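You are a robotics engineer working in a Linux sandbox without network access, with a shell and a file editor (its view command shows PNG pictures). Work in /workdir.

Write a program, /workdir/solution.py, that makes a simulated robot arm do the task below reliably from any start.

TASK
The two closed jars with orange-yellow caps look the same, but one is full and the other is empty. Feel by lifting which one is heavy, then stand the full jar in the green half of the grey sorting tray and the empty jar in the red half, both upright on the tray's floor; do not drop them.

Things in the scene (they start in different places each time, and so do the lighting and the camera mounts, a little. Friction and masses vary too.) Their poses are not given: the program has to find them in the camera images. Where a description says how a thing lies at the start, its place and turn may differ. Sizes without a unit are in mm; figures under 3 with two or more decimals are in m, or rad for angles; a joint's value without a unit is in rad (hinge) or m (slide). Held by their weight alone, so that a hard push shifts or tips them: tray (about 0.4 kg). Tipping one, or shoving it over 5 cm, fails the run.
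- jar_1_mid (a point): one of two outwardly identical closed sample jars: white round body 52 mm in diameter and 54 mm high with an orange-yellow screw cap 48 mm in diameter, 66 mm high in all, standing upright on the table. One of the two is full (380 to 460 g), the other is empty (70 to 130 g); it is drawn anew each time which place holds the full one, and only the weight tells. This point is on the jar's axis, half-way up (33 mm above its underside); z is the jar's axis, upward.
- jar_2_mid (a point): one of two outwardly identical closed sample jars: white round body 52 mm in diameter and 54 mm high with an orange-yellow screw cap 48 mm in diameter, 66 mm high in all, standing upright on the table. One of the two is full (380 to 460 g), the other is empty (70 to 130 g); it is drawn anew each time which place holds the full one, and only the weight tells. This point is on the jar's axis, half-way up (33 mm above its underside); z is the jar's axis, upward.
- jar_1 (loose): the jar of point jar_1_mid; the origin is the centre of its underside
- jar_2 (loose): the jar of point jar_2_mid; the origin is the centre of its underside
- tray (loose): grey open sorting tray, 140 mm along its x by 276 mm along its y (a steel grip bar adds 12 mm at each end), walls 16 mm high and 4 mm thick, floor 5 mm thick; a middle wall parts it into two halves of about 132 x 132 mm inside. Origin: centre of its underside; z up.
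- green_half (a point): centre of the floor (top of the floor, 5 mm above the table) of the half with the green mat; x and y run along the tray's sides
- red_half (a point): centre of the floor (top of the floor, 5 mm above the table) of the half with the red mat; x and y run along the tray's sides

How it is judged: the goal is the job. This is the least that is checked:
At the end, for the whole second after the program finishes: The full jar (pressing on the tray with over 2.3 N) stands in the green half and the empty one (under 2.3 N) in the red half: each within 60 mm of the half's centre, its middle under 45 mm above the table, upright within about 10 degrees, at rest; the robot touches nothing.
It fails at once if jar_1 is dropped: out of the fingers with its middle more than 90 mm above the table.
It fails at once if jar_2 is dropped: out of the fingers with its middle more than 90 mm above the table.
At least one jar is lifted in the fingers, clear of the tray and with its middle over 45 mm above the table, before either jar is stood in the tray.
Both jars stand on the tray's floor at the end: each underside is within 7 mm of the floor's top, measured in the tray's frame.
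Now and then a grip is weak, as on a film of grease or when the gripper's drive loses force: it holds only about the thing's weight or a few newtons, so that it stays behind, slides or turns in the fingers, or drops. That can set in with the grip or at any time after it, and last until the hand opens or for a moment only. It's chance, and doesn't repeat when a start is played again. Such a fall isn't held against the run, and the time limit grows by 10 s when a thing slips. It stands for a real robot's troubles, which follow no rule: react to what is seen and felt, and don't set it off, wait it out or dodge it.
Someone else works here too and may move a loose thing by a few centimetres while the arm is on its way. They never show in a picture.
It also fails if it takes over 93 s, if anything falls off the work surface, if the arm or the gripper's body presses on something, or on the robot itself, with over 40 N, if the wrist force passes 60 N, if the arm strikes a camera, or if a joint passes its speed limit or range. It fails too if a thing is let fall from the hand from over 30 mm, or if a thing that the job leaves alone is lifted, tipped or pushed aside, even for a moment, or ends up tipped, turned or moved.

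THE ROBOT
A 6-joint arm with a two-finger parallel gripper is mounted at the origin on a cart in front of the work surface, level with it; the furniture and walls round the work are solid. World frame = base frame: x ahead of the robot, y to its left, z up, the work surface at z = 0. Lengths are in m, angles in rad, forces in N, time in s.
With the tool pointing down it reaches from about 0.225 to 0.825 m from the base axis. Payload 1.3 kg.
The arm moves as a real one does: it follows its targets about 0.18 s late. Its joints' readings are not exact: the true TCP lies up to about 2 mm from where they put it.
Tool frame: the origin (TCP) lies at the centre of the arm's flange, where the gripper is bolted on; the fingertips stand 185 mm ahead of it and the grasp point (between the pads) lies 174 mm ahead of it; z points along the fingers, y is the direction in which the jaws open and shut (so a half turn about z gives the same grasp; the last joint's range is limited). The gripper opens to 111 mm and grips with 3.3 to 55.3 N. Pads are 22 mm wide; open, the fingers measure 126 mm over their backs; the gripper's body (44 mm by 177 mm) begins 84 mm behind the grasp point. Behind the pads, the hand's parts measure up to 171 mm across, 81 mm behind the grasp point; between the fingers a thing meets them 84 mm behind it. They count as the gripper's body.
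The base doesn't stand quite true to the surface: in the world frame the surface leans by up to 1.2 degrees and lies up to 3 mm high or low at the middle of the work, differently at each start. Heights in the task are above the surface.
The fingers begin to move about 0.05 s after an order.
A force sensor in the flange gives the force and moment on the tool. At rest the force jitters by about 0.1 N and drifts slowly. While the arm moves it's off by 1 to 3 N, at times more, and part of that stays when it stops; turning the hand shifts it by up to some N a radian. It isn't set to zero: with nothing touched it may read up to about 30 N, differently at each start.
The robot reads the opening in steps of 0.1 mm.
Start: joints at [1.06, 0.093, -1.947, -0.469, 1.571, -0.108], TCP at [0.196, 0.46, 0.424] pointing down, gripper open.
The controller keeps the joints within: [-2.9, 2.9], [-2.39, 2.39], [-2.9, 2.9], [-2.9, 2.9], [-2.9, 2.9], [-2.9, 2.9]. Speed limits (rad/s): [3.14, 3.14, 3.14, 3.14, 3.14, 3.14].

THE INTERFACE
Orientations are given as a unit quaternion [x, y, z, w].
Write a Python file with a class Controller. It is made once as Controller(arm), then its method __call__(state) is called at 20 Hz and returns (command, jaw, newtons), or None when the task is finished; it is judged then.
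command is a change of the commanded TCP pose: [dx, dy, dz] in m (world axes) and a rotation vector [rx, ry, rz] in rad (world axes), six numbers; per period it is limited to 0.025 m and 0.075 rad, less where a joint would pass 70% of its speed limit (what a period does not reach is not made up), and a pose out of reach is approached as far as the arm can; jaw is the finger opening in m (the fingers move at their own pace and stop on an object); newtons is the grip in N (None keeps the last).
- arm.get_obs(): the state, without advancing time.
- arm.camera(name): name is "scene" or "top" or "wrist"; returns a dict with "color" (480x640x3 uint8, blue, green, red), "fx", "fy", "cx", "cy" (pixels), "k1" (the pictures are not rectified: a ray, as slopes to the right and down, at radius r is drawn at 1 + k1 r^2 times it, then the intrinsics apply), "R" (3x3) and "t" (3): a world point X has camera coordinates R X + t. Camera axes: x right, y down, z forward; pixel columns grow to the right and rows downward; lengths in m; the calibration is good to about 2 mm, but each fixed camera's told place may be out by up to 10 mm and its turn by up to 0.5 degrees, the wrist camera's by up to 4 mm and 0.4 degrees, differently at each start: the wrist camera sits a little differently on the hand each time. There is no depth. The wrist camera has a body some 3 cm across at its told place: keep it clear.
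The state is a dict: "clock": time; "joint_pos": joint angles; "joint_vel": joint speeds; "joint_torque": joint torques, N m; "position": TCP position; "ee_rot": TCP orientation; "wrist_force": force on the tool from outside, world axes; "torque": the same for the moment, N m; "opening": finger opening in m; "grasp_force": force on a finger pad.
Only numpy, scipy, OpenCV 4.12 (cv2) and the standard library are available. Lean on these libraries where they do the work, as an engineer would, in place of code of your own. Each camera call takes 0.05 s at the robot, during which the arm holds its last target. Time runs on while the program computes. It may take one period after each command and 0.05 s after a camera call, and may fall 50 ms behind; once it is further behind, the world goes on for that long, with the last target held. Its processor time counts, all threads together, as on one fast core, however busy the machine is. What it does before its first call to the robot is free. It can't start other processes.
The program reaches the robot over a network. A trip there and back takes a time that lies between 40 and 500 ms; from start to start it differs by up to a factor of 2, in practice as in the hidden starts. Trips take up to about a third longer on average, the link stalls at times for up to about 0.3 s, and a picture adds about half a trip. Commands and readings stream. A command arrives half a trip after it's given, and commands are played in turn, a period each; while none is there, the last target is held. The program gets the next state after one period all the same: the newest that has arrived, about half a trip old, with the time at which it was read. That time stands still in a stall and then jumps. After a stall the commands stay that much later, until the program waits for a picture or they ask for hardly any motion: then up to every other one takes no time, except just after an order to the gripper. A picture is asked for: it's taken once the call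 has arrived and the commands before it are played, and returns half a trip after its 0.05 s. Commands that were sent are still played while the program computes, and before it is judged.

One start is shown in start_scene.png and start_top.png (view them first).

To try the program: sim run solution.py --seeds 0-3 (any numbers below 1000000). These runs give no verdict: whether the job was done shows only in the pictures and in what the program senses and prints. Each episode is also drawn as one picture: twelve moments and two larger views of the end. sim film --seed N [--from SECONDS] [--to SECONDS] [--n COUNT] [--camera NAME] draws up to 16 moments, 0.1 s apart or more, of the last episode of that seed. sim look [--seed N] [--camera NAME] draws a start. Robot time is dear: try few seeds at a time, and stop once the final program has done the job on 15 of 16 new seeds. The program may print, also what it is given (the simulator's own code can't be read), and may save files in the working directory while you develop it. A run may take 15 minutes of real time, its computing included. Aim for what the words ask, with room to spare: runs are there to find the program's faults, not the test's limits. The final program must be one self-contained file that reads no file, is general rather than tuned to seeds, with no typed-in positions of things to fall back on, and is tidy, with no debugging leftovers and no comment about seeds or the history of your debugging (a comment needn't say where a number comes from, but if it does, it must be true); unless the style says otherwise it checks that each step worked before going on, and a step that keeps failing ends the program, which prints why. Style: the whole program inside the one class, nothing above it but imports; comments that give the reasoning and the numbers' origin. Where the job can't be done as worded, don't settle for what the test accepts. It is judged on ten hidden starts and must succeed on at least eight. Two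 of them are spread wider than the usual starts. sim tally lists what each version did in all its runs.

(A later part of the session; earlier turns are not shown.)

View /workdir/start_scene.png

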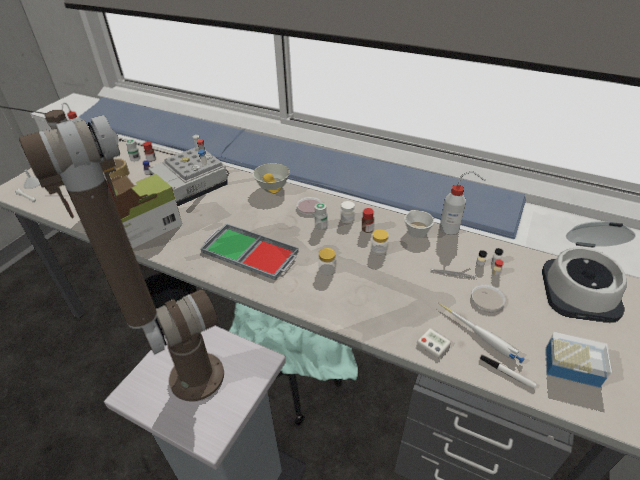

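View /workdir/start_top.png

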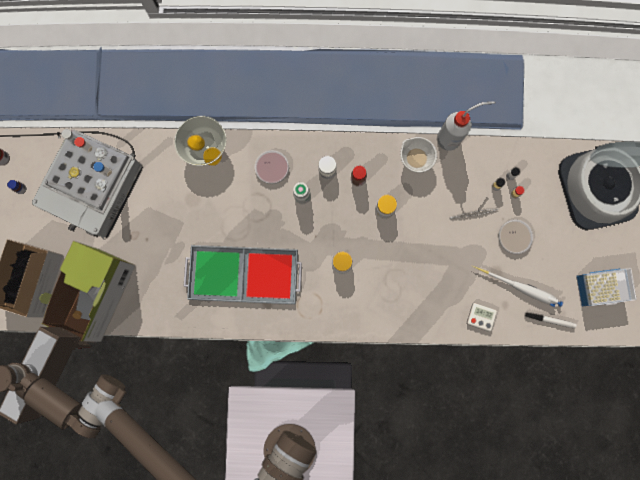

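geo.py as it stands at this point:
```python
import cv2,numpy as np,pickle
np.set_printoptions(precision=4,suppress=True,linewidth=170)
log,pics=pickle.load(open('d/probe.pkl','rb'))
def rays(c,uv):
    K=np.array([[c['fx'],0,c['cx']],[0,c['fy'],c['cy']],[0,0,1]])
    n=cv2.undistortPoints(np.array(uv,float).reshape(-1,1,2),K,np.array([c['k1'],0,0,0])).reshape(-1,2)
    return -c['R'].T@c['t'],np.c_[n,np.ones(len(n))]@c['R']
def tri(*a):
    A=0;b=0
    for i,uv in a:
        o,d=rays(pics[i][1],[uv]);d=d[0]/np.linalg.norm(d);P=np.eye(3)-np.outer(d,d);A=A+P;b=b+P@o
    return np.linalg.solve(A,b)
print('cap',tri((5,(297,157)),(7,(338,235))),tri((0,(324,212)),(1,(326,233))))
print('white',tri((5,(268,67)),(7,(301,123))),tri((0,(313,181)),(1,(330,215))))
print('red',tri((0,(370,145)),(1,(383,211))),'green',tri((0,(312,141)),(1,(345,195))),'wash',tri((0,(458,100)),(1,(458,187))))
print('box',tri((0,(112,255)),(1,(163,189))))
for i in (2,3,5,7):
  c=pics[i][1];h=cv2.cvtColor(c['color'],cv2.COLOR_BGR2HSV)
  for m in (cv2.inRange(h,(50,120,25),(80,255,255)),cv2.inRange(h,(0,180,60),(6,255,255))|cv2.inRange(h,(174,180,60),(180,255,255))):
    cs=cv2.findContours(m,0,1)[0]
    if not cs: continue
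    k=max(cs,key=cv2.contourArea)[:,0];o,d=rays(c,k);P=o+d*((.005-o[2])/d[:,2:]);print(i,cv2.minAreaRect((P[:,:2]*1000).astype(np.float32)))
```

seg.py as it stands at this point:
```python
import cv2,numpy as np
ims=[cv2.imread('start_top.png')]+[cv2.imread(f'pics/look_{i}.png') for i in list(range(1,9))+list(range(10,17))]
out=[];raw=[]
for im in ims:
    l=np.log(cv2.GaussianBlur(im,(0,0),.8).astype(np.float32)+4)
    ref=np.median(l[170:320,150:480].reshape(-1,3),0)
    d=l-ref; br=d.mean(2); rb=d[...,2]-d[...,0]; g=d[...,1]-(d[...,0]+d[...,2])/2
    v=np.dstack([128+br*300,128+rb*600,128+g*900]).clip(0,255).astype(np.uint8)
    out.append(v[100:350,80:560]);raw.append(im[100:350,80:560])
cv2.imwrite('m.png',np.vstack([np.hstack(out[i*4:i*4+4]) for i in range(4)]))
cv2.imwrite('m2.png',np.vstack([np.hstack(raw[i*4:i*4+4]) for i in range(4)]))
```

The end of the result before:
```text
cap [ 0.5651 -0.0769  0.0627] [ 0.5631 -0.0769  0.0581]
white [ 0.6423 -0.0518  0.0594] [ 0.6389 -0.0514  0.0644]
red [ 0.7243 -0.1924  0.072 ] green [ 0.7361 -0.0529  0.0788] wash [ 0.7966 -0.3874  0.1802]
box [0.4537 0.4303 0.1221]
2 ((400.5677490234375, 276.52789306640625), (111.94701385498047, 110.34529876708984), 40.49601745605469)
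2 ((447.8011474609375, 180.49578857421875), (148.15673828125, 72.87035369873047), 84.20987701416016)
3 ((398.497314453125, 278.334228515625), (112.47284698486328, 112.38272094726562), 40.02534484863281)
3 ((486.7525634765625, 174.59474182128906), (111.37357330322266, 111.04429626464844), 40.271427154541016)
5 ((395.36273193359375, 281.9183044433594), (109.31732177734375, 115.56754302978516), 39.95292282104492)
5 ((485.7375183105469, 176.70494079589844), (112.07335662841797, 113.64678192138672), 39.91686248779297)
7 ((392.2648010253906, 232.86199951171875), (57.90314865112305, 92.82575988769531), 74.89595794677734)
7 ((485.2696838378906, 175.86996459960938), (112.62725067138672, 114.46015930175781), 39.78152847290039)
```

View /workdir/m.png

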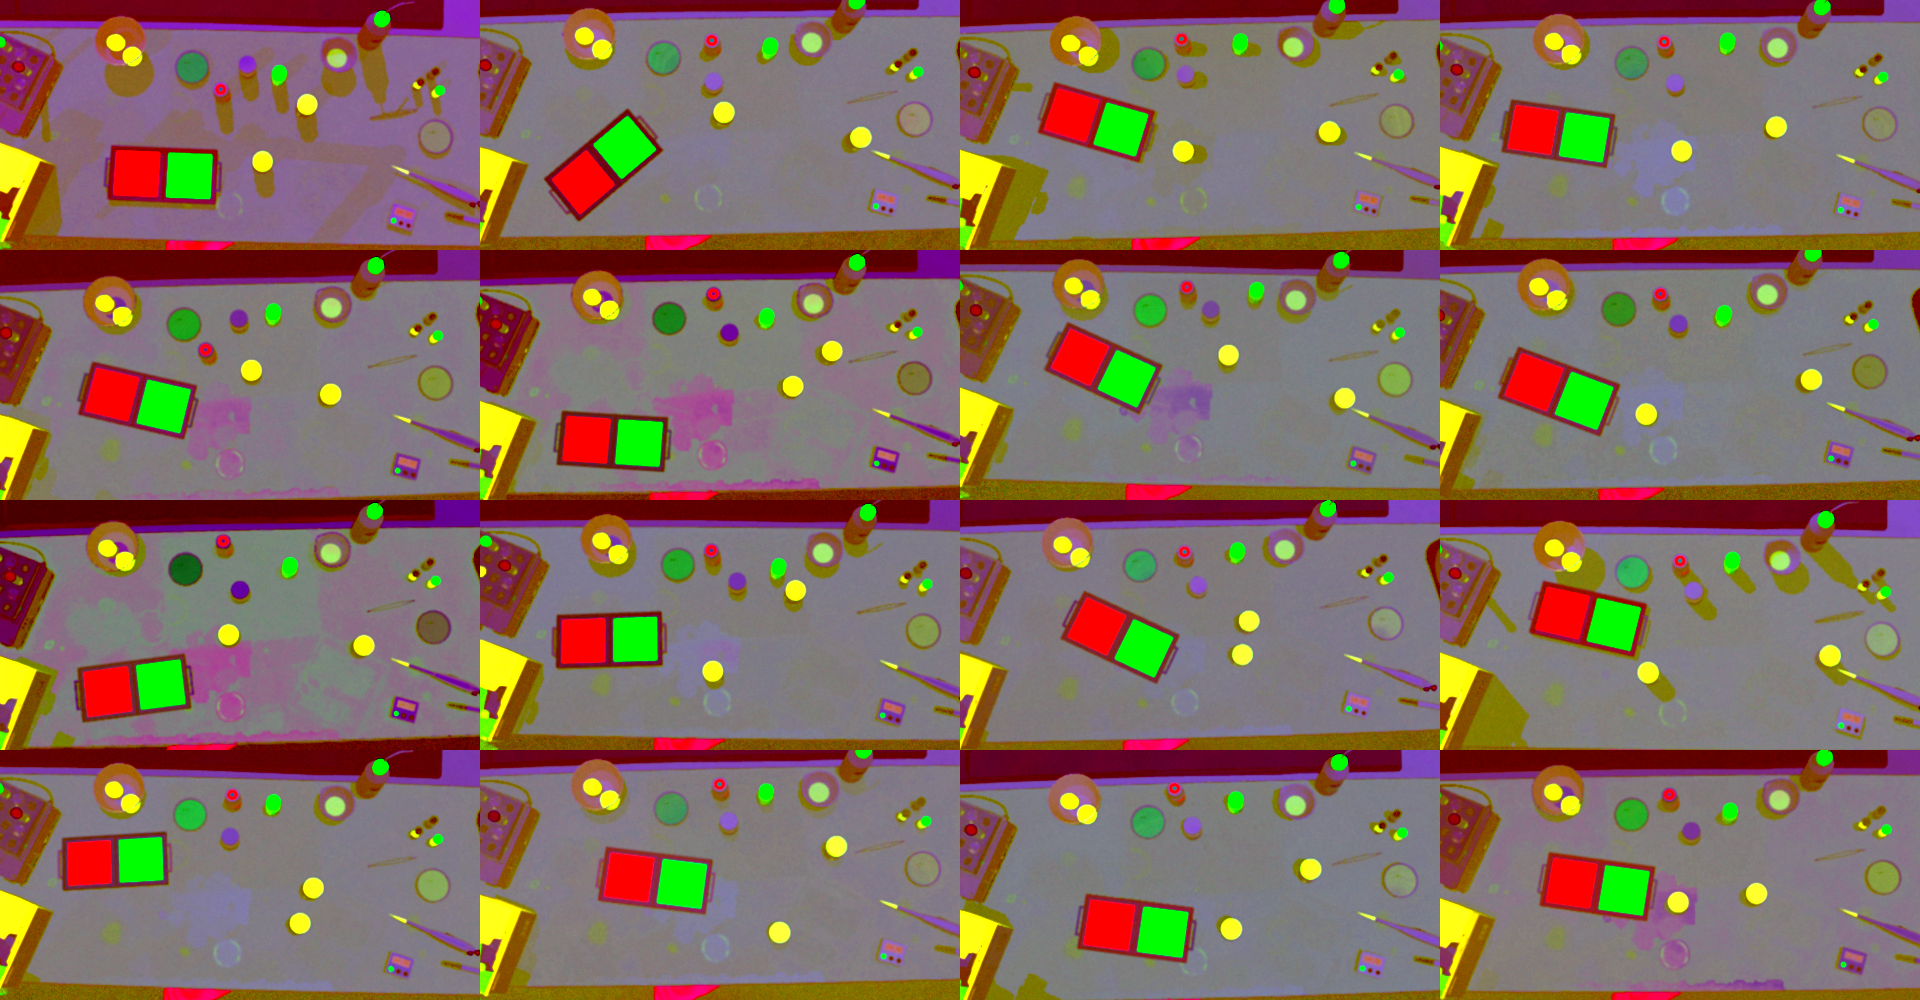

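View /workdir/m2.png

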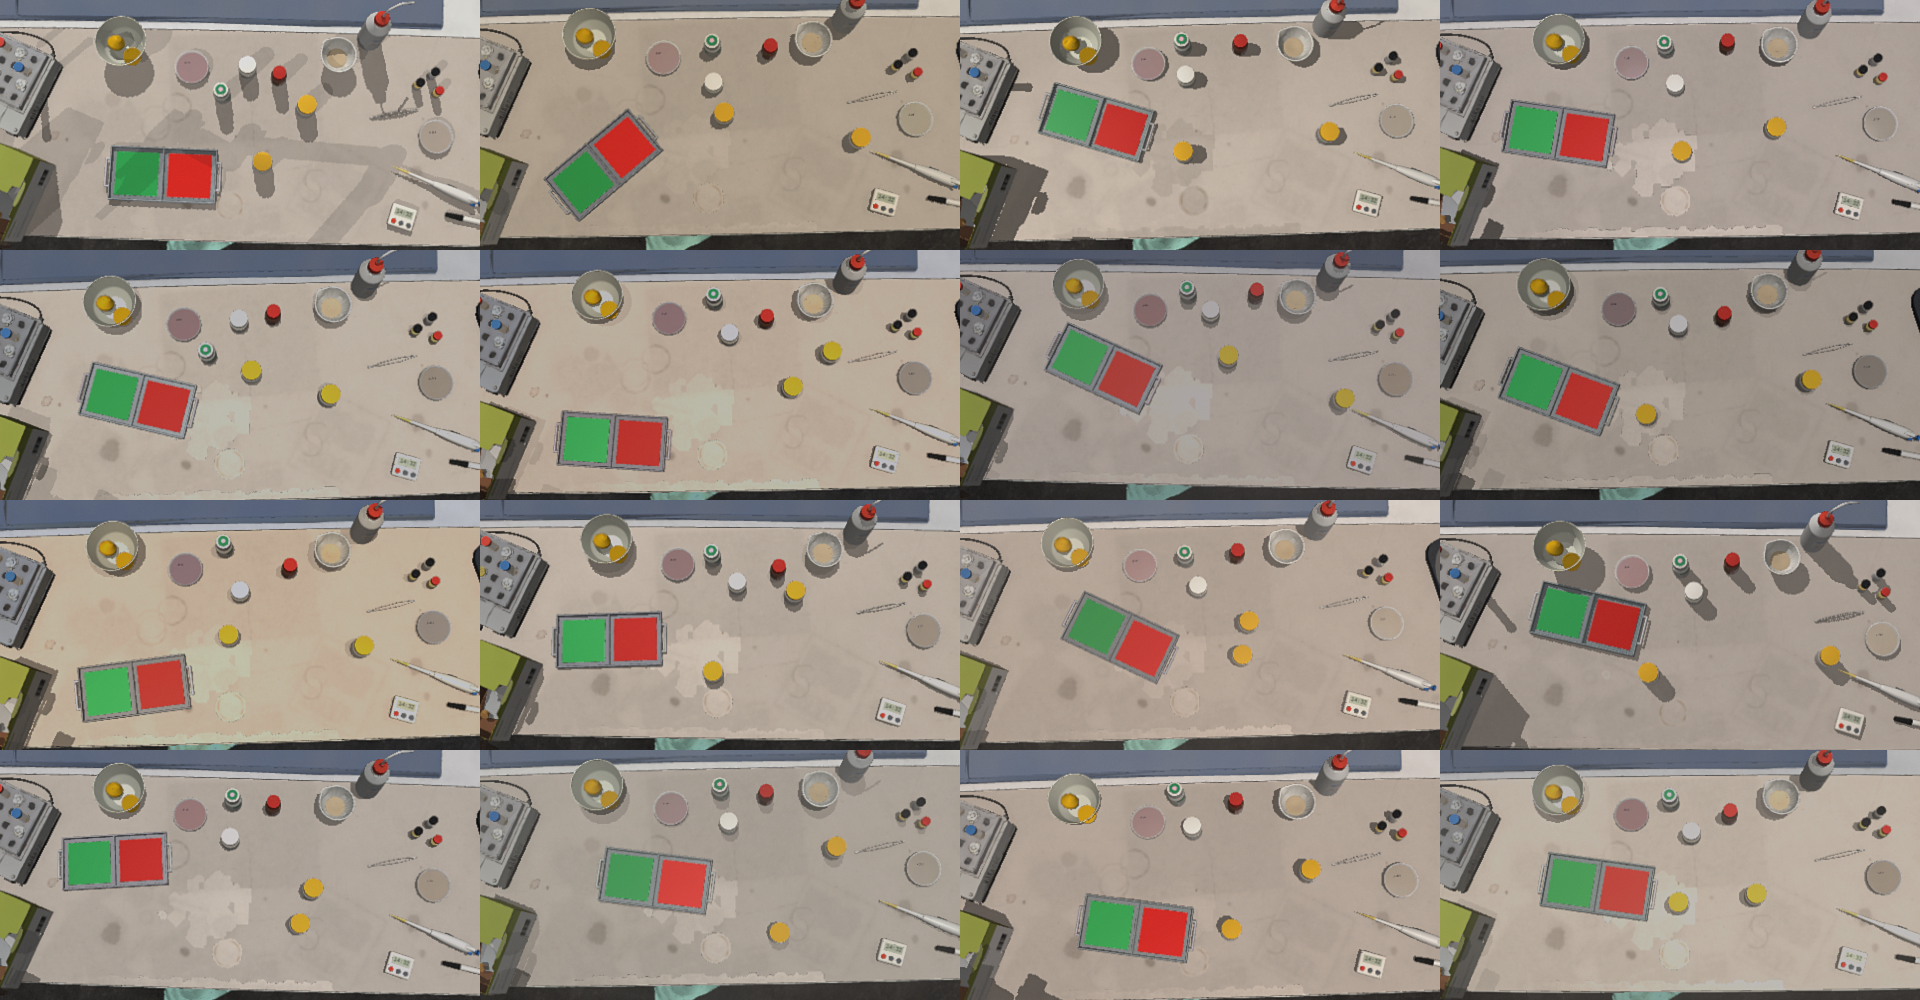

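```bash
cd /workdir; cat > solution.py <<'E'
import cv2
import numpy as np
from scipy import ndimage, sparse
from scipy.optimize import least_squares
from scipy.sparse.csgraph import dijkstra
from scipy.spatial.transform import Rotation


class Controller:
    """Weighs two look-alike jars by lifting them and sorts them into the tray.

    The top camera gives a rough layout and a map of the clutter; the wrist camera measures
    each thing again just before it is needed, since it may have been moved. A jar is gripped
    low and carried low, round the clutter, so that if it slides it meets the table while it
    is still between the fingers, and can be gripped anew.

    The job is one generator that yields a command per period. Units are m, rad, N and s.
    """

    # From the task's description.
    PERIOD = 0.05
    TIP = 0.185                 # fingertips ahead of the TCP
    JAR_R, JAR_H = 0.026, 0.066
    CAP_R, CAP_H = 0.024, 0.012
    FLOOR = 0.005               # the tray's floor above the table
    HALF_OFFSET = 0.068         # tray centre to a half's centre: (132 + 4) / 2 mm
    TRAY_HALF = (0.150, 0.070)  # half length with the grip bars, half width
    EMPTY_MAX, FULL_MIN = 1.28, 3.73    # weights of 130 g and 380 g
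    TIME_LIMIT = 93.0

    # Measured in the wrist camera's pictures.
    MAT_HALF = 0.056            # half the side of a coloured mat
    BODY_ROW = 385              # the gripper's body fills the picture below this row

    # Chosen.
    GRIP_TIP = 0.018            # fingertips above a gripped jar's underside: clears 16 mm walls
    LIFT = 0.028                # clears the walls by 12 mm; the fingertips stay below the cap
    OPEN = 0.086                # 17 mm of room on either side of a jar
    GRIP = 25.0                 # holds 4.5 N twice over even at a friction of 0.2
    TRAVEL_Z = TIP + 0.125      # empty fingertips pass over the bottles (about 80 mm high)
    SURVEY_Z = 0.40             # the wrist camera sees the whole tray from here
    SLIP = 0.004                # a cap that moves this far in the hand has slipped
    ATTEMPTS = 5                # grips per jar

    # The clutter map: 5 mm cells over all that the arm reaches in front of it.
    CELL = 0.005
    GRID = np.stack(np.meshgrid(np.arange(0.15, 0.90, CELL), np.arange(-0.70, 0.70, CELL),
                                indexing="ij"), -1)

    class Failure(Exception):
        """A step has failed for good; the text says why."""

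    def __init__(self, arm):
        cv2.setNumThreads(1)
        self.arm = arm
        self.state = None
        self.target = None      # commanded TCP position
        self.rotation = None    # commanded TCP orientation
        self.jaw = self.OPEN
        self.tray = None        # x, y, height of the floor, direction from red to green
        self.jars = []          # each: "cap" (centre of its top), "weights", "grips"
        self.clearance = None   # per cell: distance to things other than the jars and the tray
        self.job = self.sort_jars()

    def __call__(self, state):
        self.state = state
        try:
            command = next(self.job, None)
        except self.Failure as reason:
            print(f"Stopped at {state['clock']:.1f} s: {reason}")
            return None
        return None if command is None else (command, self.jaw, self.GRIP)

    def report(self, text):
        print(f"{self.state['clock']:5.1f} s  {text}")

    # ------------------------------------------------------------------ the job

    def sort_jars(self):
        self.read_target()
        self.survey_bench()
        yield from self.survey_tray()
        # The jar nearer the tray goes first, which clears the way for the other.
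        self.jars.sort(key=lambda jar: np.linalg.norm(jar["cap"][:2] - self.tray[:2]))
        while True:
            waiting = [jar for jar in self.jars if not self.is_sorted(jar)]
            if not waiting:
                self.report("done: the full jar is in the green half, the empty one in the red")
                return
            # A jar in the wrong half must leave it before the other can go there.
            waiting.sort(key=lambda jar: self.half_of(jar) is None)
            yield from self.handle(waiting[0])

    def handle(self, jar):
        """One try at a jar: grip, weigh, carry, set down, and see where it then stands."""
        if jar["grips"] >= self.ATTEMPTS:
            raise self.Failure(f"a jar is still not in its half after {self.ATTEMPTS} grips")
        jar["grips"] += 1
        yield from self.reach_above(jar)
        grip = yield from self.grasp(jar)
        if grip is not None:
            half = yield from self.weigh(jar, grip)
            if half is not None:
                yield from self.carry(jar, grip, half)
            yield from self.set_down(jar, grip)
        yield from self.withdraw(jar)

    def other(self, jar):
        return self.jars[1] if jar is self.jars[0] else self.jars[0]

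    def verdict(self, jar):
        """The half that a jar belongs in, or None while the weighings leave a doubt."""
        mine, others = jar["weights"], self.other(jar)["weights"]
        if not mine:
            return None
        gap = self.FULL_MIN - self.EMPTY_MAX
        if others:
            # Half of the true difference is at least half the gap.
            excess = (np.median(mine) - np.median(others)) / 2
        else:
            excess = np.median(mine) - (self.EMPTY_MAX + self.FULL_MIN) / 2
        if abs(excess) < gap / 4 and len(mine) < 2:
            return None
        return "green" if excess > 0 else "red"

    def half_centre(self, half):
        along = np.array([np.cos(self.tray[3]), np.sin(self.tray[3])])
        return self.tray[:2] + along * self.HALF_OFFSET * (1 if half == "green" else -1)

    def half_of(self, jar):
        """The half on whose floor a jar stands; 40 mm off centre it would touch a wall."""
        for half in ("green", "red"):
            near = np.linalg.norm(jar["cap"][:2] - self.half_centre(half)) < 0.04
            if near and abs(jar["cap"][2] - self.JAR_H - self.tray[2]) < 0.008:
                return half
        return None

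    def is_sorted(self, jar):
        return self.half_of(jar) is not None and self.half_of(jar) == self.verdict(jar)

    # ------------------------------------------------------------------ steps

    def survey_bench(self):
        """Rough places of the tray and the jars, and the clutter, from the top camera."""
        for _ in range(3):
            picture = self.arm.camera("top")
            self.tray = self.spot_tray(picture)
            things, bare = self.map_things(picture)
            caps = self.spot_caps(picture, bare)
            if self.tray is not None and len(caps) == 2:
                break
        else:
            raise self.Failure("the top camera does not show the tray and two jars")
        self.jars = [{"cap": cap, "weights": [], "grips": 0} for cap in caps]
        # The jars and the tray move, so they are taken off the map and tracked apart.
        things &= self.tray_distance(self.GRID) > 0.015
        for cap in caps:
            things &= np.linalg.norm(self.GRID - cap[:2], axis=-1) > self.JAR_R + 0.015
        self.clearance = ndimage.distance_transform_edt(~things) * self.CELL

    def survey_tray(self):
        """The tray's exact place and height, from the wrist camera."""
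        for _ in range(3):
            # Stay 5 cm short: the camera sits ahead of the fingers.
            place = self.tray[:2] * (1 - 0.05 / np.linalg.norm(self.tray[:2]))
            yield from self.move([*place, self.SURVEY_Z], np.arctan2(place[1], place[0]))
            yield from self.settle()
            if self.fit_tray(self.arm.camera("wrist"), height_doubt=0.02):
                return
        raise self.Failure("the wrist camera does not find the tray")

    def reach_above(self, jar):
        """Bring the open fingers just over a jar, until a picture confirms that they are."""
        self.jaw = self.OPEN
        if np.linalg.norm(jar["cap"][:2] - self.target[:2]) > 0.02:
            yaw = self.choose_yaw(jar["cap"][:2], jar)
            yield from self.move([*jar["cap"][:2], self.TRAVEL_Z], yaw)
            yield from self.settle()
            yield from self.locate(jar)
        for _ in range(4):
            above = jar["cap"] + [0, 0, self.TIP + 0.014]
            yaw = self.choose_yaw(above[:2], jar)
            if np.linalg.norm(above[:2] - self.target[:2]) > 0.015 or abs(self.turn_to(yaw)) > 0.3:
                # Large corrections are made above the neighbours.
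                yield from self.move([*self.target[:2], self.TRAVEL_Z])
                yield from self.move([*above[:2], self.TRAVEL_Z], yaw)
            yield from self.move(above, yaw)
            yield from self.settle()
            yield from self.locate(jar)
            if np.linalg.norm(jar["cap"][:2] - self.target[:2]) < 0.006:
                return
        raise self.Failure("the fingers cannot be brought over a jar")

    def locate(self, jar):
        """Measure a standing jar with the wrist camera, from higher up if need be."""
        for attempt in range(3):
            picture = self.arm.camera("wrist")
            cap = self.fit_cap(picture, jar, reach=0.09 + 0.06 * attempt)
            if cap is not None and abs(cap[2] - self.JAR_H) < 0.03:
                jar["cap"] = cap
                return picture
            yield from self.move([*self.target[:2], self.SURVEY_Z + 0.04 * attempt])
            yield from self.settle()
        raise self.Failure("no upright jar is to be seen where one should be; it may have tipped")

    def grasp(self, jar):
        """Close on a jar. Returns what is known of the grip, or None if there is none."""
        height = jar["cap"][2] - self.JAR_H + self.GRIP_TIP + self.TIP
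        free = self.force()
        # 8 N is well over the sensor's error in motion (1 to 3 N).
        if not (yield from self.move([*jar["cap"][:2], height], speed=0.09,
                                     stop=lambda: np.linalg.norm(self.force() - free) > 8)):
            self.report("the fingers met something on the way down")
            return None
        yield from self.settle()
        # The sensor's zero shifts with each move and turn, so it is taken at the last moment.
        zero = yield from self.mean_force()
        self.jaw = 0.0
        yield from self.wait_for(lambda: self.state["grasp_force"] > 0.8 * self.GRIP, 2.0)
        yield from self.pause(0.15)
        picture = self.arm.camera("wrist")
        cap = self.fit_cap(picture, jar, reach=0.03)
        if cap is None or abs(self.state["opening"] - 2 * self.JAR_R) > 0.006:
            self.report(f"no grip: the fingers stopped at {self.state['opening'] * 1000:.0f} mm")
            return None
        return {"zero": zero, "width": self.state["opening"],
                "seat": picture["R"] @ cap + picture["t"],  # the cap as the camera sees it
                "shift": np.zeros(3),                       # how far it has slipped since
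                "drop": 0.0,                                # height carried above the surface
                "underside": cap[2] - self.JAR_H - height}  # the jar's underside from the TCP

    def weigh(self, jar, grip):
        """Lift and weigh a jar. Returns the half to take it to, or None to put it back."""
        yield from self.move(self.target + [0, 0, self.LIFT], speed=0.06)
        grip["drop"] = self.LIFT
        yield from self.settle()
        weight = (grip["zero"] - (yield from self.mean_force()))[2]
        # A jar that has slid may rest on the table, so then its weight means nothing.
        if not self.still_seated(self.arm.camera("wrist"), jar, grip):
            return None
        jar["weights"].append(weight)
        half = self.verdict(jar)
        self.report(f"the jar weighs {weight:.2f} N: {half or 'unclear'}")
        return None if half == self.half_of(self.other(jar)) else half

    def carry(self, jar, grip, half):
        """Take a jar to over its half; if it slips, stop where it can be set down."""
        height = self.tray[2] - self.FLOOR + self.LIFT - grip["underside"]
        route = self.plan_route(self.half_centre(half), height, jar)
        yaw = self.choose_yaw(route[-1, :2], jar)
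        free = self.force()

        def bumped():
            return np.linalg.norm((self.force() - free)[:2]) > 12

        def troubled():
            # The cap is 4 mm narrower than the body, so the fingers close in on a sliding jar.
            return bumped() or abs(self.state["opening"] - grip["width"]) > 0.002

        # Halt short of the tray: a jar that has slid down would strike the wall.
        inside = self.tray_distance(route[:, :2]) < self.JAR_R + 0.02
        approach = route[:np.argmax(inside)]
        if len(approach) > 3:
            arrived = yield from self.follow(approach, yaw, 0.25, troubled)
            yield from self.settle()
            picture = self.arm.camera("wrist")
            self.fit_tray(picture)
            if not self.still_seated(picture, jar, grip) or not arrived:
                return
        for _ in range(3):
            route = self.plan_route(self.half_centre(half), height, jar)
            arrived = yield from self.follow(route, yaw, 0.18, bumped)
            yield from self.settle()
            picture = self.arm.camera("wrist")
            self.fit_tray(picture)
            seated = self.still_seated(picture, jar, grip)
            if self.tray_distance(self.target[:2]) < 0:
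                grip["drop"] = self.target[2] + grip["underside"] - self.tray[2]
            miss = np.linalg.norm(jar["cap"][:2] - self.half_centre(half))
            if miss < (0.012 if seated else 0.03):
                return
            if not arrived and self.tray_distance(self.target[:2]) > self.JAR_R:
                return

    def still_seated(self, picture, jar, grip):
        """Whether the jar sits in the hand as it did when it was gripped."""
        jar["cap"] = picture["R"].T @ (grip["seat"] - picture["t"])
        cap = self.fit_cap(picture, jar, reach=0.06)
        if cap is None:
            self.report("the jar is not to be seen in the hand")
            return False
        grip["shift"], jar["cap"] = cap - jar["cap"], cap
        slip = np.linalg.norm(grip["shift"])
        if slip > self.SLIP:
            self.report(f"the jar has slipped by {slip * 1000:.0f} mm")
        return slip <= self.SLIP

    def set_down(self, jar, grip):
        """Lower the jar until the surface is felt, then let go."""
        if self.state["opening"] < 0.035:
            return      # the hand is empty; opening here could knock the jar over
        touch = self.target[2] - grip["drop"] - grip["shift"][2]
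        # A jar that has turned in the fingers lands early, on its rim.
        margin = 0.004 + 0.7 * np.linalg.norm(grip["shift"][:2])
        yield from self.move([*self.target[:2], min(self.target[2], touch + margin)], speed=0.08)
        yield from self.settle()
        hanging = (yield from self.mean_force(0.2))[2]

        def landed():
            return self.force()[2] > min(hanging + 3.5, grip["zero"][2] + 3.0)

        # Slowly, because the arm goes on for about half a second after a touch. A weak grip
        # may give way unfelt; 7 mm past the measured height the jar is down in any case.
        yield from self.move([*self.target[:2], touch - 0.007], speed=0.006, stop=landed)
        yield from self.settle()
        self.jaw = self.OPEN
        if not (yield from self.wait_for(lambda: self.state["opening"] > self.OPEN - 0.01, 3.0)):
            raise self.Failure("the gripper does not open")
        jar["cap"] = np.array([*jar["cap"][:2], self.target[2] + grip["underside"] + self.JAR_H])

    def withdraw(self, jar):
        """Rise clear of the jar, and see where it and the tray now are."""
        yield from self.move([*self.target[:2], self.TRAVEL_Z], speed=0.2)
        self.jaw = self.OPEN
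        yield from self.settle()
        picture = yield from self.locate(jar)
        self.fit_tray(picture)
        other = self.other(jar)
        if self.half_of(other) is not None or self.tray_distance(other["cap"][:2]) < 0:
            cap = self.fit_cap(picture, other, reach=0.06)
            other["cap"] = other["cap"] if cap is None else cap
        half = self.half_of(jar)
        self.report(f"the jar stands in the {half} half" if half else "the jar is in neither half")

    # ------------------------------------------------------------------ planning

    def to_tray(self, points, tray=None):
        """Coordinates along (towards green) and across the tray."""
        x, y, _, angle = self.tray if tray is None else tray
        dx, dy = points[..., 0] - x, points[..., 1] - y
        return dx * np.cos(angle) + dy * np.sin(angle), dy * np.cos(angle) - dx * np.sin(angle)

    def tray_distance(self, points):
        """Distance from the tray's outline, negative inside it."""
        along, across = self.to_tray(points)
        return np.maximum(abs(along) - self.TRAY_HALF[0], abs(across) - self.TRAY_HALF[1])

    def room_at(self, points, jar):
        """Distance to the nearest clutter or to the other jar."""
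        cells = np.moveaxis((points - self.GRID[0, 0]) / self.CELL, -1, 0)
        room = ndimage.map_coordinates(self.clearance, cells, order=1, mode="nearest")
        to_other = np.linalg.norm(points - self.other(jar)["cap"][:2], axis=-1) - self.JAR_R
        return np.minimum(room, to_other)

    def choose_yaw(self, place, jar):
        """The turn of the hand that keeps fingers and body farthest from the neighbours."""
        # Within a quarter turn of straight out from the base the last joint is far from its stops.
        offsets = np.linspace(-np.pi / 2, np.pi / 2, 25)
        yaws = np.arctan2(place[1], place[0]) + offsets
        jaws = np.stack([-np.sin(yaws), np.cos(yaws)], -1)
        cost = 0.1 * offsets ** 2
        for side in (-1, 1):
            finger = place + side * jaws * (self.OPEN / 2 + 0.008)
            room = self.room_at(finger, jar)
            if self.tray_distance(place) > 0:
                room = np.minimum(room, self.tray_distance(finger) + 0.01)
            cost += 10 * np.clip(1 - room / 0.04, 0, None) ** 2
            # The body (177 mm long) is 11 cm up, where only the tallest things reach.
            cost += np.clip(1 - self.room_at(place + side * jaws * 0.088, jar) / 0.05, 0, 1) ** 2
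        return yaws[np.argmin(cost)]

    def plan_route(self, goal, height, jar):
        """A smooth, roomy way for a carried jar, which crosses the tray's walls only briefly."""
        grid = self.GRID[::2, ::2]
        # Jar and fingers reach out 36 mm; the rest of the 85 mm allows for the map's errors.
        cost = 1 + 200 * np.clip(1 - self.room_at(grid, jar) / 0.085, 0, None) ** 3
        cost += 4 * (self.tray_distance(grid) < self.JAR_R + 0.025)
        index = np.arange(cost.size).reshape(cost.shape)
        steps = [(0, 1), (1, 0), (1, 1), (1, -1), (1, 2), (1, -2), (2, 1), (2, -1)]
        tails = np.tile(index[2:-2, 2:-2].ravel(), len(steps))
        heads = np.concatenate([np.roll(index, (-i, -j), (0, 1))[2:-2, 2:-2].ravel()
                                for i, j in steps])
        cost, nodes = cost.ravel(), grid.reshape(-1, 2)
        lengths = np.linalg.norm(nodes[heads] - nodes[tails], axis=1)
        graph = sparse.csr_matrix((lengths * (cost[tails] + cost[heads]), (tails, heads)),
                                  shape=(cost.size, cost.size))
        first, last = (np.argmin(np.linalg.norm(nodes - end, axis=1))
                       for end in (self.target[:2], goal))
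        before = dijkstra(graph, directed=False, indices=last, return_predecessors=True)[1]
        chain = [first]
        while before[chain[-1]] >= 0:
            chain.append(before[chain[-1]])
        corners = np.vstack([self.target[:2], nodes[chain[1:-1]], goal])
        count = int(self.arc(corners)[-1] / self.CELL) + 2
        route = self.resample(corners, np.linspace(0, 1, count))
        # Mirroring at the ends keeps them in place while the corners are rounded.
        route = np.pad(route, ((12, 12), (0, 0)), "reflect", reflect_type="odd")
        route = ndimage.gaussian_filter1d(route, 3, axis=0)[12:-12]
        # The table may lean, so the height goes evenly from this end's to the tray's.
        return np.column_stack([route, np.linspace(self.target[2], height, count)])

    @staticmethod
    def arc(points):
        return np.r_[0, np.cumsum(np.linalg.norm(np.diff(points, axis=0), axis=1))]

    def resample(self, points, fractions):
        arc = self.arc(points)
        return np.column_stack([np.interp(fractions * arc[-1], arc, axis) for axis in points.T])

    # ------------------------------------------------------------------ motion and touch

    def force(self):
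        return np.array(self.state["wrist_force"])

    def read_target(self):
        self.target = np.array(self.state["position"])
        self.rotation = Rotation.from_quat(self.state["ee_rot"])

    @staticmethod
    def pointing_down(yaw):
        """The hand's orientation with its x axis, the camera's side, towards yaw."""
        return Rotation.from_euler("xz", [np.pi, yaw])

    def turn_to(self, yaw):
        return (self.pointing_down(yaw) * self.rotation.inv()).as_rotvec()[2]

    def move(self, goal, yaw=None, speed=0.42, stop=None):
        return (yield from self.follow(np.array([self.target, goal]), yaw, speed, stop))

    def follow(self, route, yaw, speed, stop=None):
        """Send a route with eased ends. If stop() fires, go back to where it did: False."""
        end = self.rotation if yaw is None else self.pointing_down(yaw)
        turn = (end * self.rotation.inv()).as_rotvec()
        length = self.arc(route)[-1]
        # Turning at 1 rad/s and speeding up at 1.2 m/s^2 stay within the limits per period.
        cruise = max(length / speed, np.linalg.norm(turn) / 1.0, self.PERIOD)
        ramp = min(max(length / cruise / 1.2, np.linalg.norm(turn) / cruise / 3.0), cruise)
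        pace = np.convolve(np.ones(int(np.ceil(cruise / self.PERIOD))),
                           np.ones(int(ramp / self.PERIOD) + 1))
        pace /= pace.sum()
        for point, share in zip(self.resample(route, np.cumsum(pace)), pace):
            if stop is not None and stop():
                yield from self.move(np.array(self.state["position"]), speed=0.2)
                return False
            step, self.target = point - self.target, point
            self.rotation = Rotation.from_rotvec(turn * share) * self.rotation
            yield np.r_[step, turn * share]
        return True

    def settle(self):
        """Wait for the arm to arrive. If it rests elsewhere, send the remainder."""
        for _ in range(3):
            start = moved = self.state["clock"]
            last = np.array(self.state["position"])
            while self.state["clock"] - moved < 0.25 or self.state["clock"] - start < 1.2:
                here = np.array(self.state["position"])
                twist = (Rotation.from_quat(self.state["ee_rot"]) * self.rotation.inv()).magnitude()
                if np.linalg.norm(here - self.target) < 0.0012 and twist < 0.008:
                    return
                if np.linalg.norm(here - last) > 0.0005:
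                    last, moved = here, self.state["clock"]
                yield np.zeros(6)
            if np.linalg.norm(last - self.target) < 0.003 and twist < 0.015:
                return
            goal, ahead = self.target, self.rotation.apply([1, 0, 0])
            self.read_target()
            yield from self.move(goal, np.arctan2(ahead[1], ahead[0]), speed=0.1)
        raise self.Failure(f"the arm does not get to {np.round(goal, 3)}")

    def wait_for(self, condition, timeout):
        end = self.state["clock"] + timeout
        while not condition():
            if self.state["clock"] > end:
                return False
            yield np.zeros(6)
        return True

    def pause(self, duration):
        yield from self.wait_for(lambda: False, duration)

    def mean_force(self, duration=0.4):
        """The force at rest, averaged over fresh readings: a stalled link repeats old ones."""
        readings = {}
        while len(readings) < duration / self.PERIOD:
            yield np.zeros(6)
            readings[self.state["clock"]] = self.force()
        return np.mean(list(readings.values()), axis=0)

    # ------------------------------------------------------------------ vision

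    @staticmethod
    def lens(picture):
        matrix = [[picture["fx"], 0, picture["cx"]], [0, picture["fy"], picture["cy"]], [0, 0, 1]]
        return np.array(matrix, float), np.array([picture["k1"], 0, 0, 0], float)

    def rays(self, picture, pixels):
        """The camera's place, and each pixel's sideways run per unit of height."""
        slopes = cv2.undistortPoints(np.array(pixels, float).reshape(-1, 1, 2), *self.lens(picture))
        rays = np.c_[slopes[:, 0], np.ones(len(slopes))] @ picture["R"]
        return -picture["R"].T @ picture["t"], rays[:, :2] / rays[:, 2:]

    def on_plane(self, picture, pixels, height):
        eye, runs = self.rays(picture, pixels)
        return eye[:2] + runs * (height - eye[2])

    @staticmethod
    def project(picture, points):
        seen = points @ picture["R"].T + picture["t"]
        slopes = seen[..., :2] / seen[..., 2:]
        slopes *= 1 + picture["k1"] * np.sum(slopes ** 2, -1, keepdims=True)
        return slopes * [picture["fx"], picture["fy"]] + [picture["cx"], picture["cy"]]

    @staticmethod
    def outlines(picture, colour):
        """Outlines of the patches of one colour. Hue and saturation survive shadows."""
        # OpenCV hues (0 to 180) and least saturations, set from pictures under varied light.
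        low, high, saturation = {"cap": (10, 33, 135), "green": (50, 82, 95),
                                 "red": (172, 187, 135)}[colour]
        hsv = cv2.cvtColor(cv2.GaussianBlur(picture["color"], (3, 3), 0), cv2.COLOR_BGR2HSV)
        mask = cv2.inRange(hsv, (low, saturation, 30), (high, 255, 255))
        if high > 180:
            mask |= cv2.inRange(hsv, (0, saturation, 30), (high - 180, 255, 255))
        mask = cv2.morphologyEx(mask, cv2.MORPH_OPEN,
                                cv2.getStructuringElement(cv2.MORPH_ELLIPSE, (5, 5)))
        contours = cv2.findContours(mask, cv2.RETR_EXTERNAL, cv2.CHAIN_APPROX_NONE)[0]
        return [contour[:, 0] for contour in contours if cv2.contourArea(contour) > 80]

    def patches(self, picture, colour, height):
        """Centre, area and enclosing radius of each patch, taken to lie at a height."""
        for outline in self.outlines(picture, colour):
            points = self.on_plane(picture, outline, height).astype(np.float32)
            centre, radius = cv2.minEnclosingCircle(points * 1000)
            yield np.array(centre) / 1000, cv2.contourArea(points * 1000) / 1e6, radius / 1000

    def spot_tray(self, picture):
        """The green and the red patch that best match the mats in size and spacing."""
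        best, tray = 1.0, None
        reds = list(self.patches(picture, "red", self.FLOOR))
        for green, green_area, _ in self.patches(picture, "green", self.FLOOR):
            for red, red_area, _ in reds:
                misfit = abs(np.linalg.norm(green - red) / (2 * self.HALF_OFFSET) - 1) * 2
                misfit += sum(abs(np.sqrt(area) / (2 * self.MAT_HALF) - 1)
                              for area in (green_area, red_area))
                if misfit < best:
                    best = misfit
                    tray = np.r_[(green + red) / 2, self.FLOOR, np.arctan2(*(green - red)[::-1])]
        return tray

    def spot_caps(self, picture, bare):
        """The two yellow patches most like a cap: round, of its size, with bare table round it."""
        found = []
        for centre, area, radius in self.patches(picture, "cap", self.JAR_H):
            distance = np.linalg.norm(self.GRID - centre, axis=-1)
            ring = (distance > 0.036) & (distance < 0.06)
            size = np.sqrt(area / np.pi)
            if ring.any() and abs(size - self.CAP_R) < 0.006 and np.linalg.norm(centre) < 0.825:
                misfit = (abs(size - self.CAP_R) + radius - size) / 0.01 + 1 - bare[ring].mean()
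                found.append((misfit, np.r_[centre, self.JAR_H]))
        return [cap for _, cap in sorted(found, key=lambda item: item[0])[:2]]

    def map_things(self, picture):
        """Two maps from the top camera: where things stand, and where the table is bare."""
        # In log colours a shadow mostly changes the brightness and leaves the tint.
        colours = np.log(cv2.GaussianBlur(picture["color"], (0, 0), 0.8).astype(np.float32) + 4)
        # The map is laid 3 cm up, about half-way up the small things on the table.
        pixels = self.project(picture, np.dstack([self.GRID, np.full(self.GRID.shape[:2], 0.03)]))
        pixels = pixels.astype(np.float32)

        def on_grid(image):
            return cv2.remap(image, pixels, None, cv2.INTER_LINEAR, borderMode=cv2.BORDER_REPLICATE)

        # The middle of the arm's reach is mostly bare table.
        middle = np.linalg.norm(self.GRID - [0.5, 0], axis=-1) < 0.2
        change = on_grid(colours)
        change -= np.median(change[middle], axis=0)
        blue, green, red = np.moveaxis(change, -1, 0)
        light = change.mean(-1)
        shade = np.clip(-light, 0, 0.8)
        # Shadows are a little warmer than the lit table, so more red is allowed in them.
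        tinted = ((red - blue < -0.06) | (red - blue > 0.10 + 0.3 * shade)
                  | (abs(green - (red + blue) / 2) > 0.035 + 0.06 * shade))
        odd = tinted | (light > 0.15)
        # Stains are tinted too, but only things have sharp edges.
        contrast = cv2.morphologyEx(colours, cv2.MORPH_GRADIENT, np.ones((3, 3))).max(-1)
        sharp = on_grid(cv2.dilate(contrast, np.ones((3, 3)))) > 0.2
        things = (odd & sharp) | (light < -1.0)     # the floor beyond the table's edge is dark
        labels, _ = ndimage.label(things, np.ones((3, 3)))
        things &= np.bincount(labels.ravel())[labels] >= 6
        return ndimage.binary_fill_holes(things), ~(odd | things)

    def fit_cap(self, picture, jar, reach):
        """Centre of the top of the cap nearest a jar's last place; its size gives the height."""
        best, rows, columns = None, *picture["color"].shape[:2]
        for outline in self.outlines(picture, "cap"):
            outline = outline[np.all((outline > 1) & (outline < [columns - 2, rows - 2]), axis=1)]
            if len(outline) < 60:
                continue
            eye, runs = self.rays(picture, outline[::2])
            centre = eye[:2] + runs.mean(0) * (jar["cap"][2] - eye[2])
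            if np.linalg.norm(centre - jar["cap"][:2]) > reach + 0.02:
                continue

            def misses(cap):
                # A ray on the outline grazes the cap's cylinder somewhere between its two rims.
                top = eye[:2] + runs * (cap[2] - eye[2]) - cap[:2]
                depth = np.sum(top * runs, 1) / (np.sum(runs ** 2, 1) + 1e-9)
                nearest = top - runs * np.clip(depth, 0, self.CAP_H)[:, None]
                # The outline runs through pixel centres, half a pixel inside the true edge.
                inset = 0.5 * (eye[2] - cap[2]) / picture["fx"]
                return np.linalg.norm(nearest, axis=1) + inset - self.CAP_R

            fit = least_squares(misses, np.r_[centre, jar["cap"][2]], loss="cauchy",
                                f_scale=0.0007, x_scale=0.01, max_nfev=40)
            distance = np.linalg.norm(fit.x[:2] - jar["cap"][:2])
            is_cap = np.mean(abs(fit.fun) < 0.0015) > 0.65 and abs(fit.x[2] - jar["cap"][2]) < 0.05
            is_other = np.linalg.norm(fit.x[:2] - self.other(jar)["cap"][:2]) < self.JAR_R
            if is_cap and not is_other and distance < reach:
                best, reach = fit.x, distance
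        return best

    def open_view(self, picture):
        """The part of a wrist picture that neither the hand nor a jar in it can cover."""
        half = self.state["opening"] / 2 + 0.016
        box = np.array([[x, y, z] for x in (-0.031, 0.031) for y in (-half, half)
                        for z in (0.09, 0.21)])
        corners = self.project(picture, self.rotation.apply(box) + self.target)
        view = np.zeros(picture["color"].shape[:2], np.uint8)
        view[3:self.BODY_ROW, 3:-3] = 1
        return cv2.fillConvexPoly(view, cv2.convexHull(corners.astype(np.int32)), 0) > 0

    def fit_tray(self, picture, height_doubt=0.002):
        """Update the tray from the mats' edges in a wrist picture, if enough of them shows."""
        view = self.open_view(picture)
        pixels, offsets = [np.zeros((0, 2))], [np.zeros(0)]
        for colour, offset in (("green", self.HALF_OFFSET), ("red", -self.HALF_OFFSET)):
            for outline in self.outlines(picture, colour):
                outline = outline[view[outline[:, 1], outline[:, 0]]][::5]
                if len(outline):
                    points = self.on_plane(picture, outline, self.tray[2])
                    near = np.linalg.norm(points - self.half_centre(colour), axis=1) < 0.16
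                    pixels.append(outline[near])
                    offsets.append(np.full(near.sum(), offset))
        pixels, offsets = np.vstack(pixels), np.concatenate(offsets)
        if len(pixels) < 50:
            return False
        eye, runs = self.rays(picture, pixels)

        def misses(tray):
            along, across = self.to_tray(eye[:2] + runs * (tray[2] - eye[2]), tray)
            inset = 0.5 * (eye[2] - tray[2]) / picture["fx"]
            return np.maximum(abs(along - offsets), abs(across)) + inset - self.MAT_HALF

        def refine(start):
            # A weak pull to the last pose holds whatever the visible edges leave open.
            pull = 0.001 / np.array([0.03, 0.03, height_doubt, 0.3])
            fit = least_squares(lambda tray: np.r_[misses(tray), pull * (tray - self.tray)], start,
                                loss="cauchy", f_scale=0.0015, x_scale=[0.01, 0.01, 0.01, 0.1],
                                max_nfev=40)
            return fit.x, np.mean(abs(misses(fit.x)) < 0.003)

        tray, share = refine(self.tray)
        if share < 0.85:
            # The tray may have been moved by some centimetres: search round its last pose.
            shifts, turns = np.linspace(-0.07, 0.07, 15), np.linspace(-0.3, 0.3, 7)
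            x, y, angle = (a.reshape(-1, 1) for a in np.meshgrid(shifts, shifts, turns))
            tries = misses((self.tray[0] + x, self.tray[1] + y, self.tray[2], self.tray[3] + angle))
            k = np.argmin(np.clip(tries, -0.01, 0.03).__abs__().mean(1) + 0.01 * np.hypot(x, y)[:, 0])
            found = refine(self.tray + [x[k, 0], y[k, 0], 0, angle[k, 0]])
            tray, share = max((tray, share), found, key=lambda fit: fit[1])
        if share < 0.6:
            return False
        self.tray = tray
        return True
E
cat > off.py <<'E'
import cv2,numpy as np,pickle,time
from solution import Controller
from scipy.spatial.transform import Rotation as Ro
np.set_printoptions(precision=4,suppress=True,linewidth=170)
log,pics=pickle.load(open('d/probe.pkl','rb'))
ims=[cv2.imread('start_top.png')]+[cv2.imread(f'pics/look_{i}.png') for i in list(range(1,9))+list(range(10,17))]
out=[]
class A:
    def camera(s,n): return s.p
for im in ims:
    a=A();a.p=dict(pics[0][1],color=im);c=Controller(a);t=time.time();c.survey_bench();t=time.time()-t
    th,bare=c.map_things(a.p)
    sc=[]
    for centre, area, radius in c.patches(a.p, "cap", .066):
        d=np.linalg.norm(c.GRID - centre, axis=-1);ring=(d>.036)&(d<.06);size=np.sqrt(area/np.pi)
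        if ring.any() and abs(size-.024)<.006: sc.append((round((abs(size-.024)+radius-size)/.01+1-bare[ring].mean(),2),round(bare[ring].mean(),2)))
    print(round(t,3),np.array(sorted(sc)).tolist())
    px=lambda P,z=.03:c.project(a.p,np.c_[P[:,:2],np.full(len(P),z)]).round().astype(int)
    v=im.copy()
    for u in px(c.GRID[c.clearance==0]): cv2.circle(v,tuple(map(int,u)),0,(255,0,255),-1)
    c.jars.sort(key=lambda j:np.linalg.norm(j['cap'][:2]-c.tray[:2]))
    for j,h in zip(c.jars,('red','green')):
        c.target=j['cap'].copy();y=c.choose_yaw(j['cap'][:2],j);d=np.array([-np.sin(y),np.cos(y),0])
        cv2.polylines(v,[px(np.array([j['cap']+d*.051,j['cap']-d*.051]))],False,(0,0,0),2)
        r=c.plan_route(c.half_centre(h),.2,j);cv2.polylines(v,[px(r)],False,(255,0,0),1)
        j['cap']=np.r_[c.half_centre(h),.07];y=c.choose_yaw(j['cap'][:2],j);d=np.array([-np.sin(y),np.cos(y),0])
        cv2.polylines(v,[px(np.array([j['cap']+d*.088,j['cap']-d*.088]))],False,(255,255,255),1)
    out.append(v[100:350,80:560])
cv2.imwrite('m.png',np.vstack([np.hstack(out[i*4:i*4+4]) for i in range(4)]))
a=A();a.p=pics[0][1];c=Controller(a);c.survey_bench();print(c.tray,c.jars)
for n,p,s in pics[3:]:
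    if n!='wrist':continue
    c.state=s;c.read_target();t=time.time();print(c.fit_tray(p,.02),c.tray,time.time()-t,[c.fit_cap(p,j,.09) for j in c.jars],time.time()-t)
E
python3 off.py
```

View /workdir/m.png

```text
0.044 [[0.32, 1.0], [0.33, 1.0], [1.67, 0.11]]
0.032 [[0.23, 0.99], [0.27, 0.99], [1.24, 0.43], [1.27, 0.7]]
0.03 [[0.32, 1.0], [0.34, 1.0], [1.24, 0.53]]
0.031 [[0.36, 1.0], [0.45, 0.98], [1.28, 0.48]]
0.034 [[0.29, 1.0], [0.35, 1.0], [1.23, 0.53]]
0.03 [[0.38, 1.0], [0.43, 0.99], [1.16, 0.64]]
0.031 [[0.47, 1.0], [0.48, 0.98]]
0.032 [[0.3, 1.0], [0.32, 1.0], [1.18, 0.54]]
0.032 [[0.34, 1.0], [0.68, 0.65], [1.03, 0.72]]
0.032 [[0.34, 0.98], [0.39, 1.0], [1.19, 0.65]]
0.032 [[0.34, 1.0], [0.44, 0.99], [1.29, 0.54]]
0.031 [[0.29, 0.99], [0.33, 1.0], [1.1, 0.64]]
0.031 [[0.36, 1.0], [0.36, 1.0], [1.11, 0.68]]
0.031 [[0.31, 1.0], [0.33, 1.0], [1.33, 0.5]]
0.033 [[0.25, 1.0], [0.3, 1.0], [1.22, 0.55]]
0.033 [[0.38, 1.0], [0.84, 0.58]]
[0.4415 0.2349 0.005  2.2621] [{'cap': array([ 0.5584, -0.07  ,  0.066 ]), 'weights': [], 'grips': 0}, {'cap': array([ 0.4918, -0.3996,  0.066 ]), 'weights': [], 'grips': 0}]
True [0.4428 0.2265 0.0052 2.2733] 0.007023334503173828 [None, None] 0.014495849609375
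True [0.4436 0.2253 0.0106 2.2661] 0.004634857177734375 [array([ 0.5644, -0.076 ,  0.0591]), array([ 0.4983, -0.4224,  0.054 ])] 0.01326751708984375
False [0.4436 0.2253 0.0106 2.2661] 0.0024514198303222656 [array([ 0.5635, -0.0777,  0.0598]), None] 0.006726980209350586
False [0.4436 0.2253 0.0106 2.2661] 0.0021958351135253906 [None, array([ 0.5003, -0.4092,  0.0604])] 0.0060956478118896484
```

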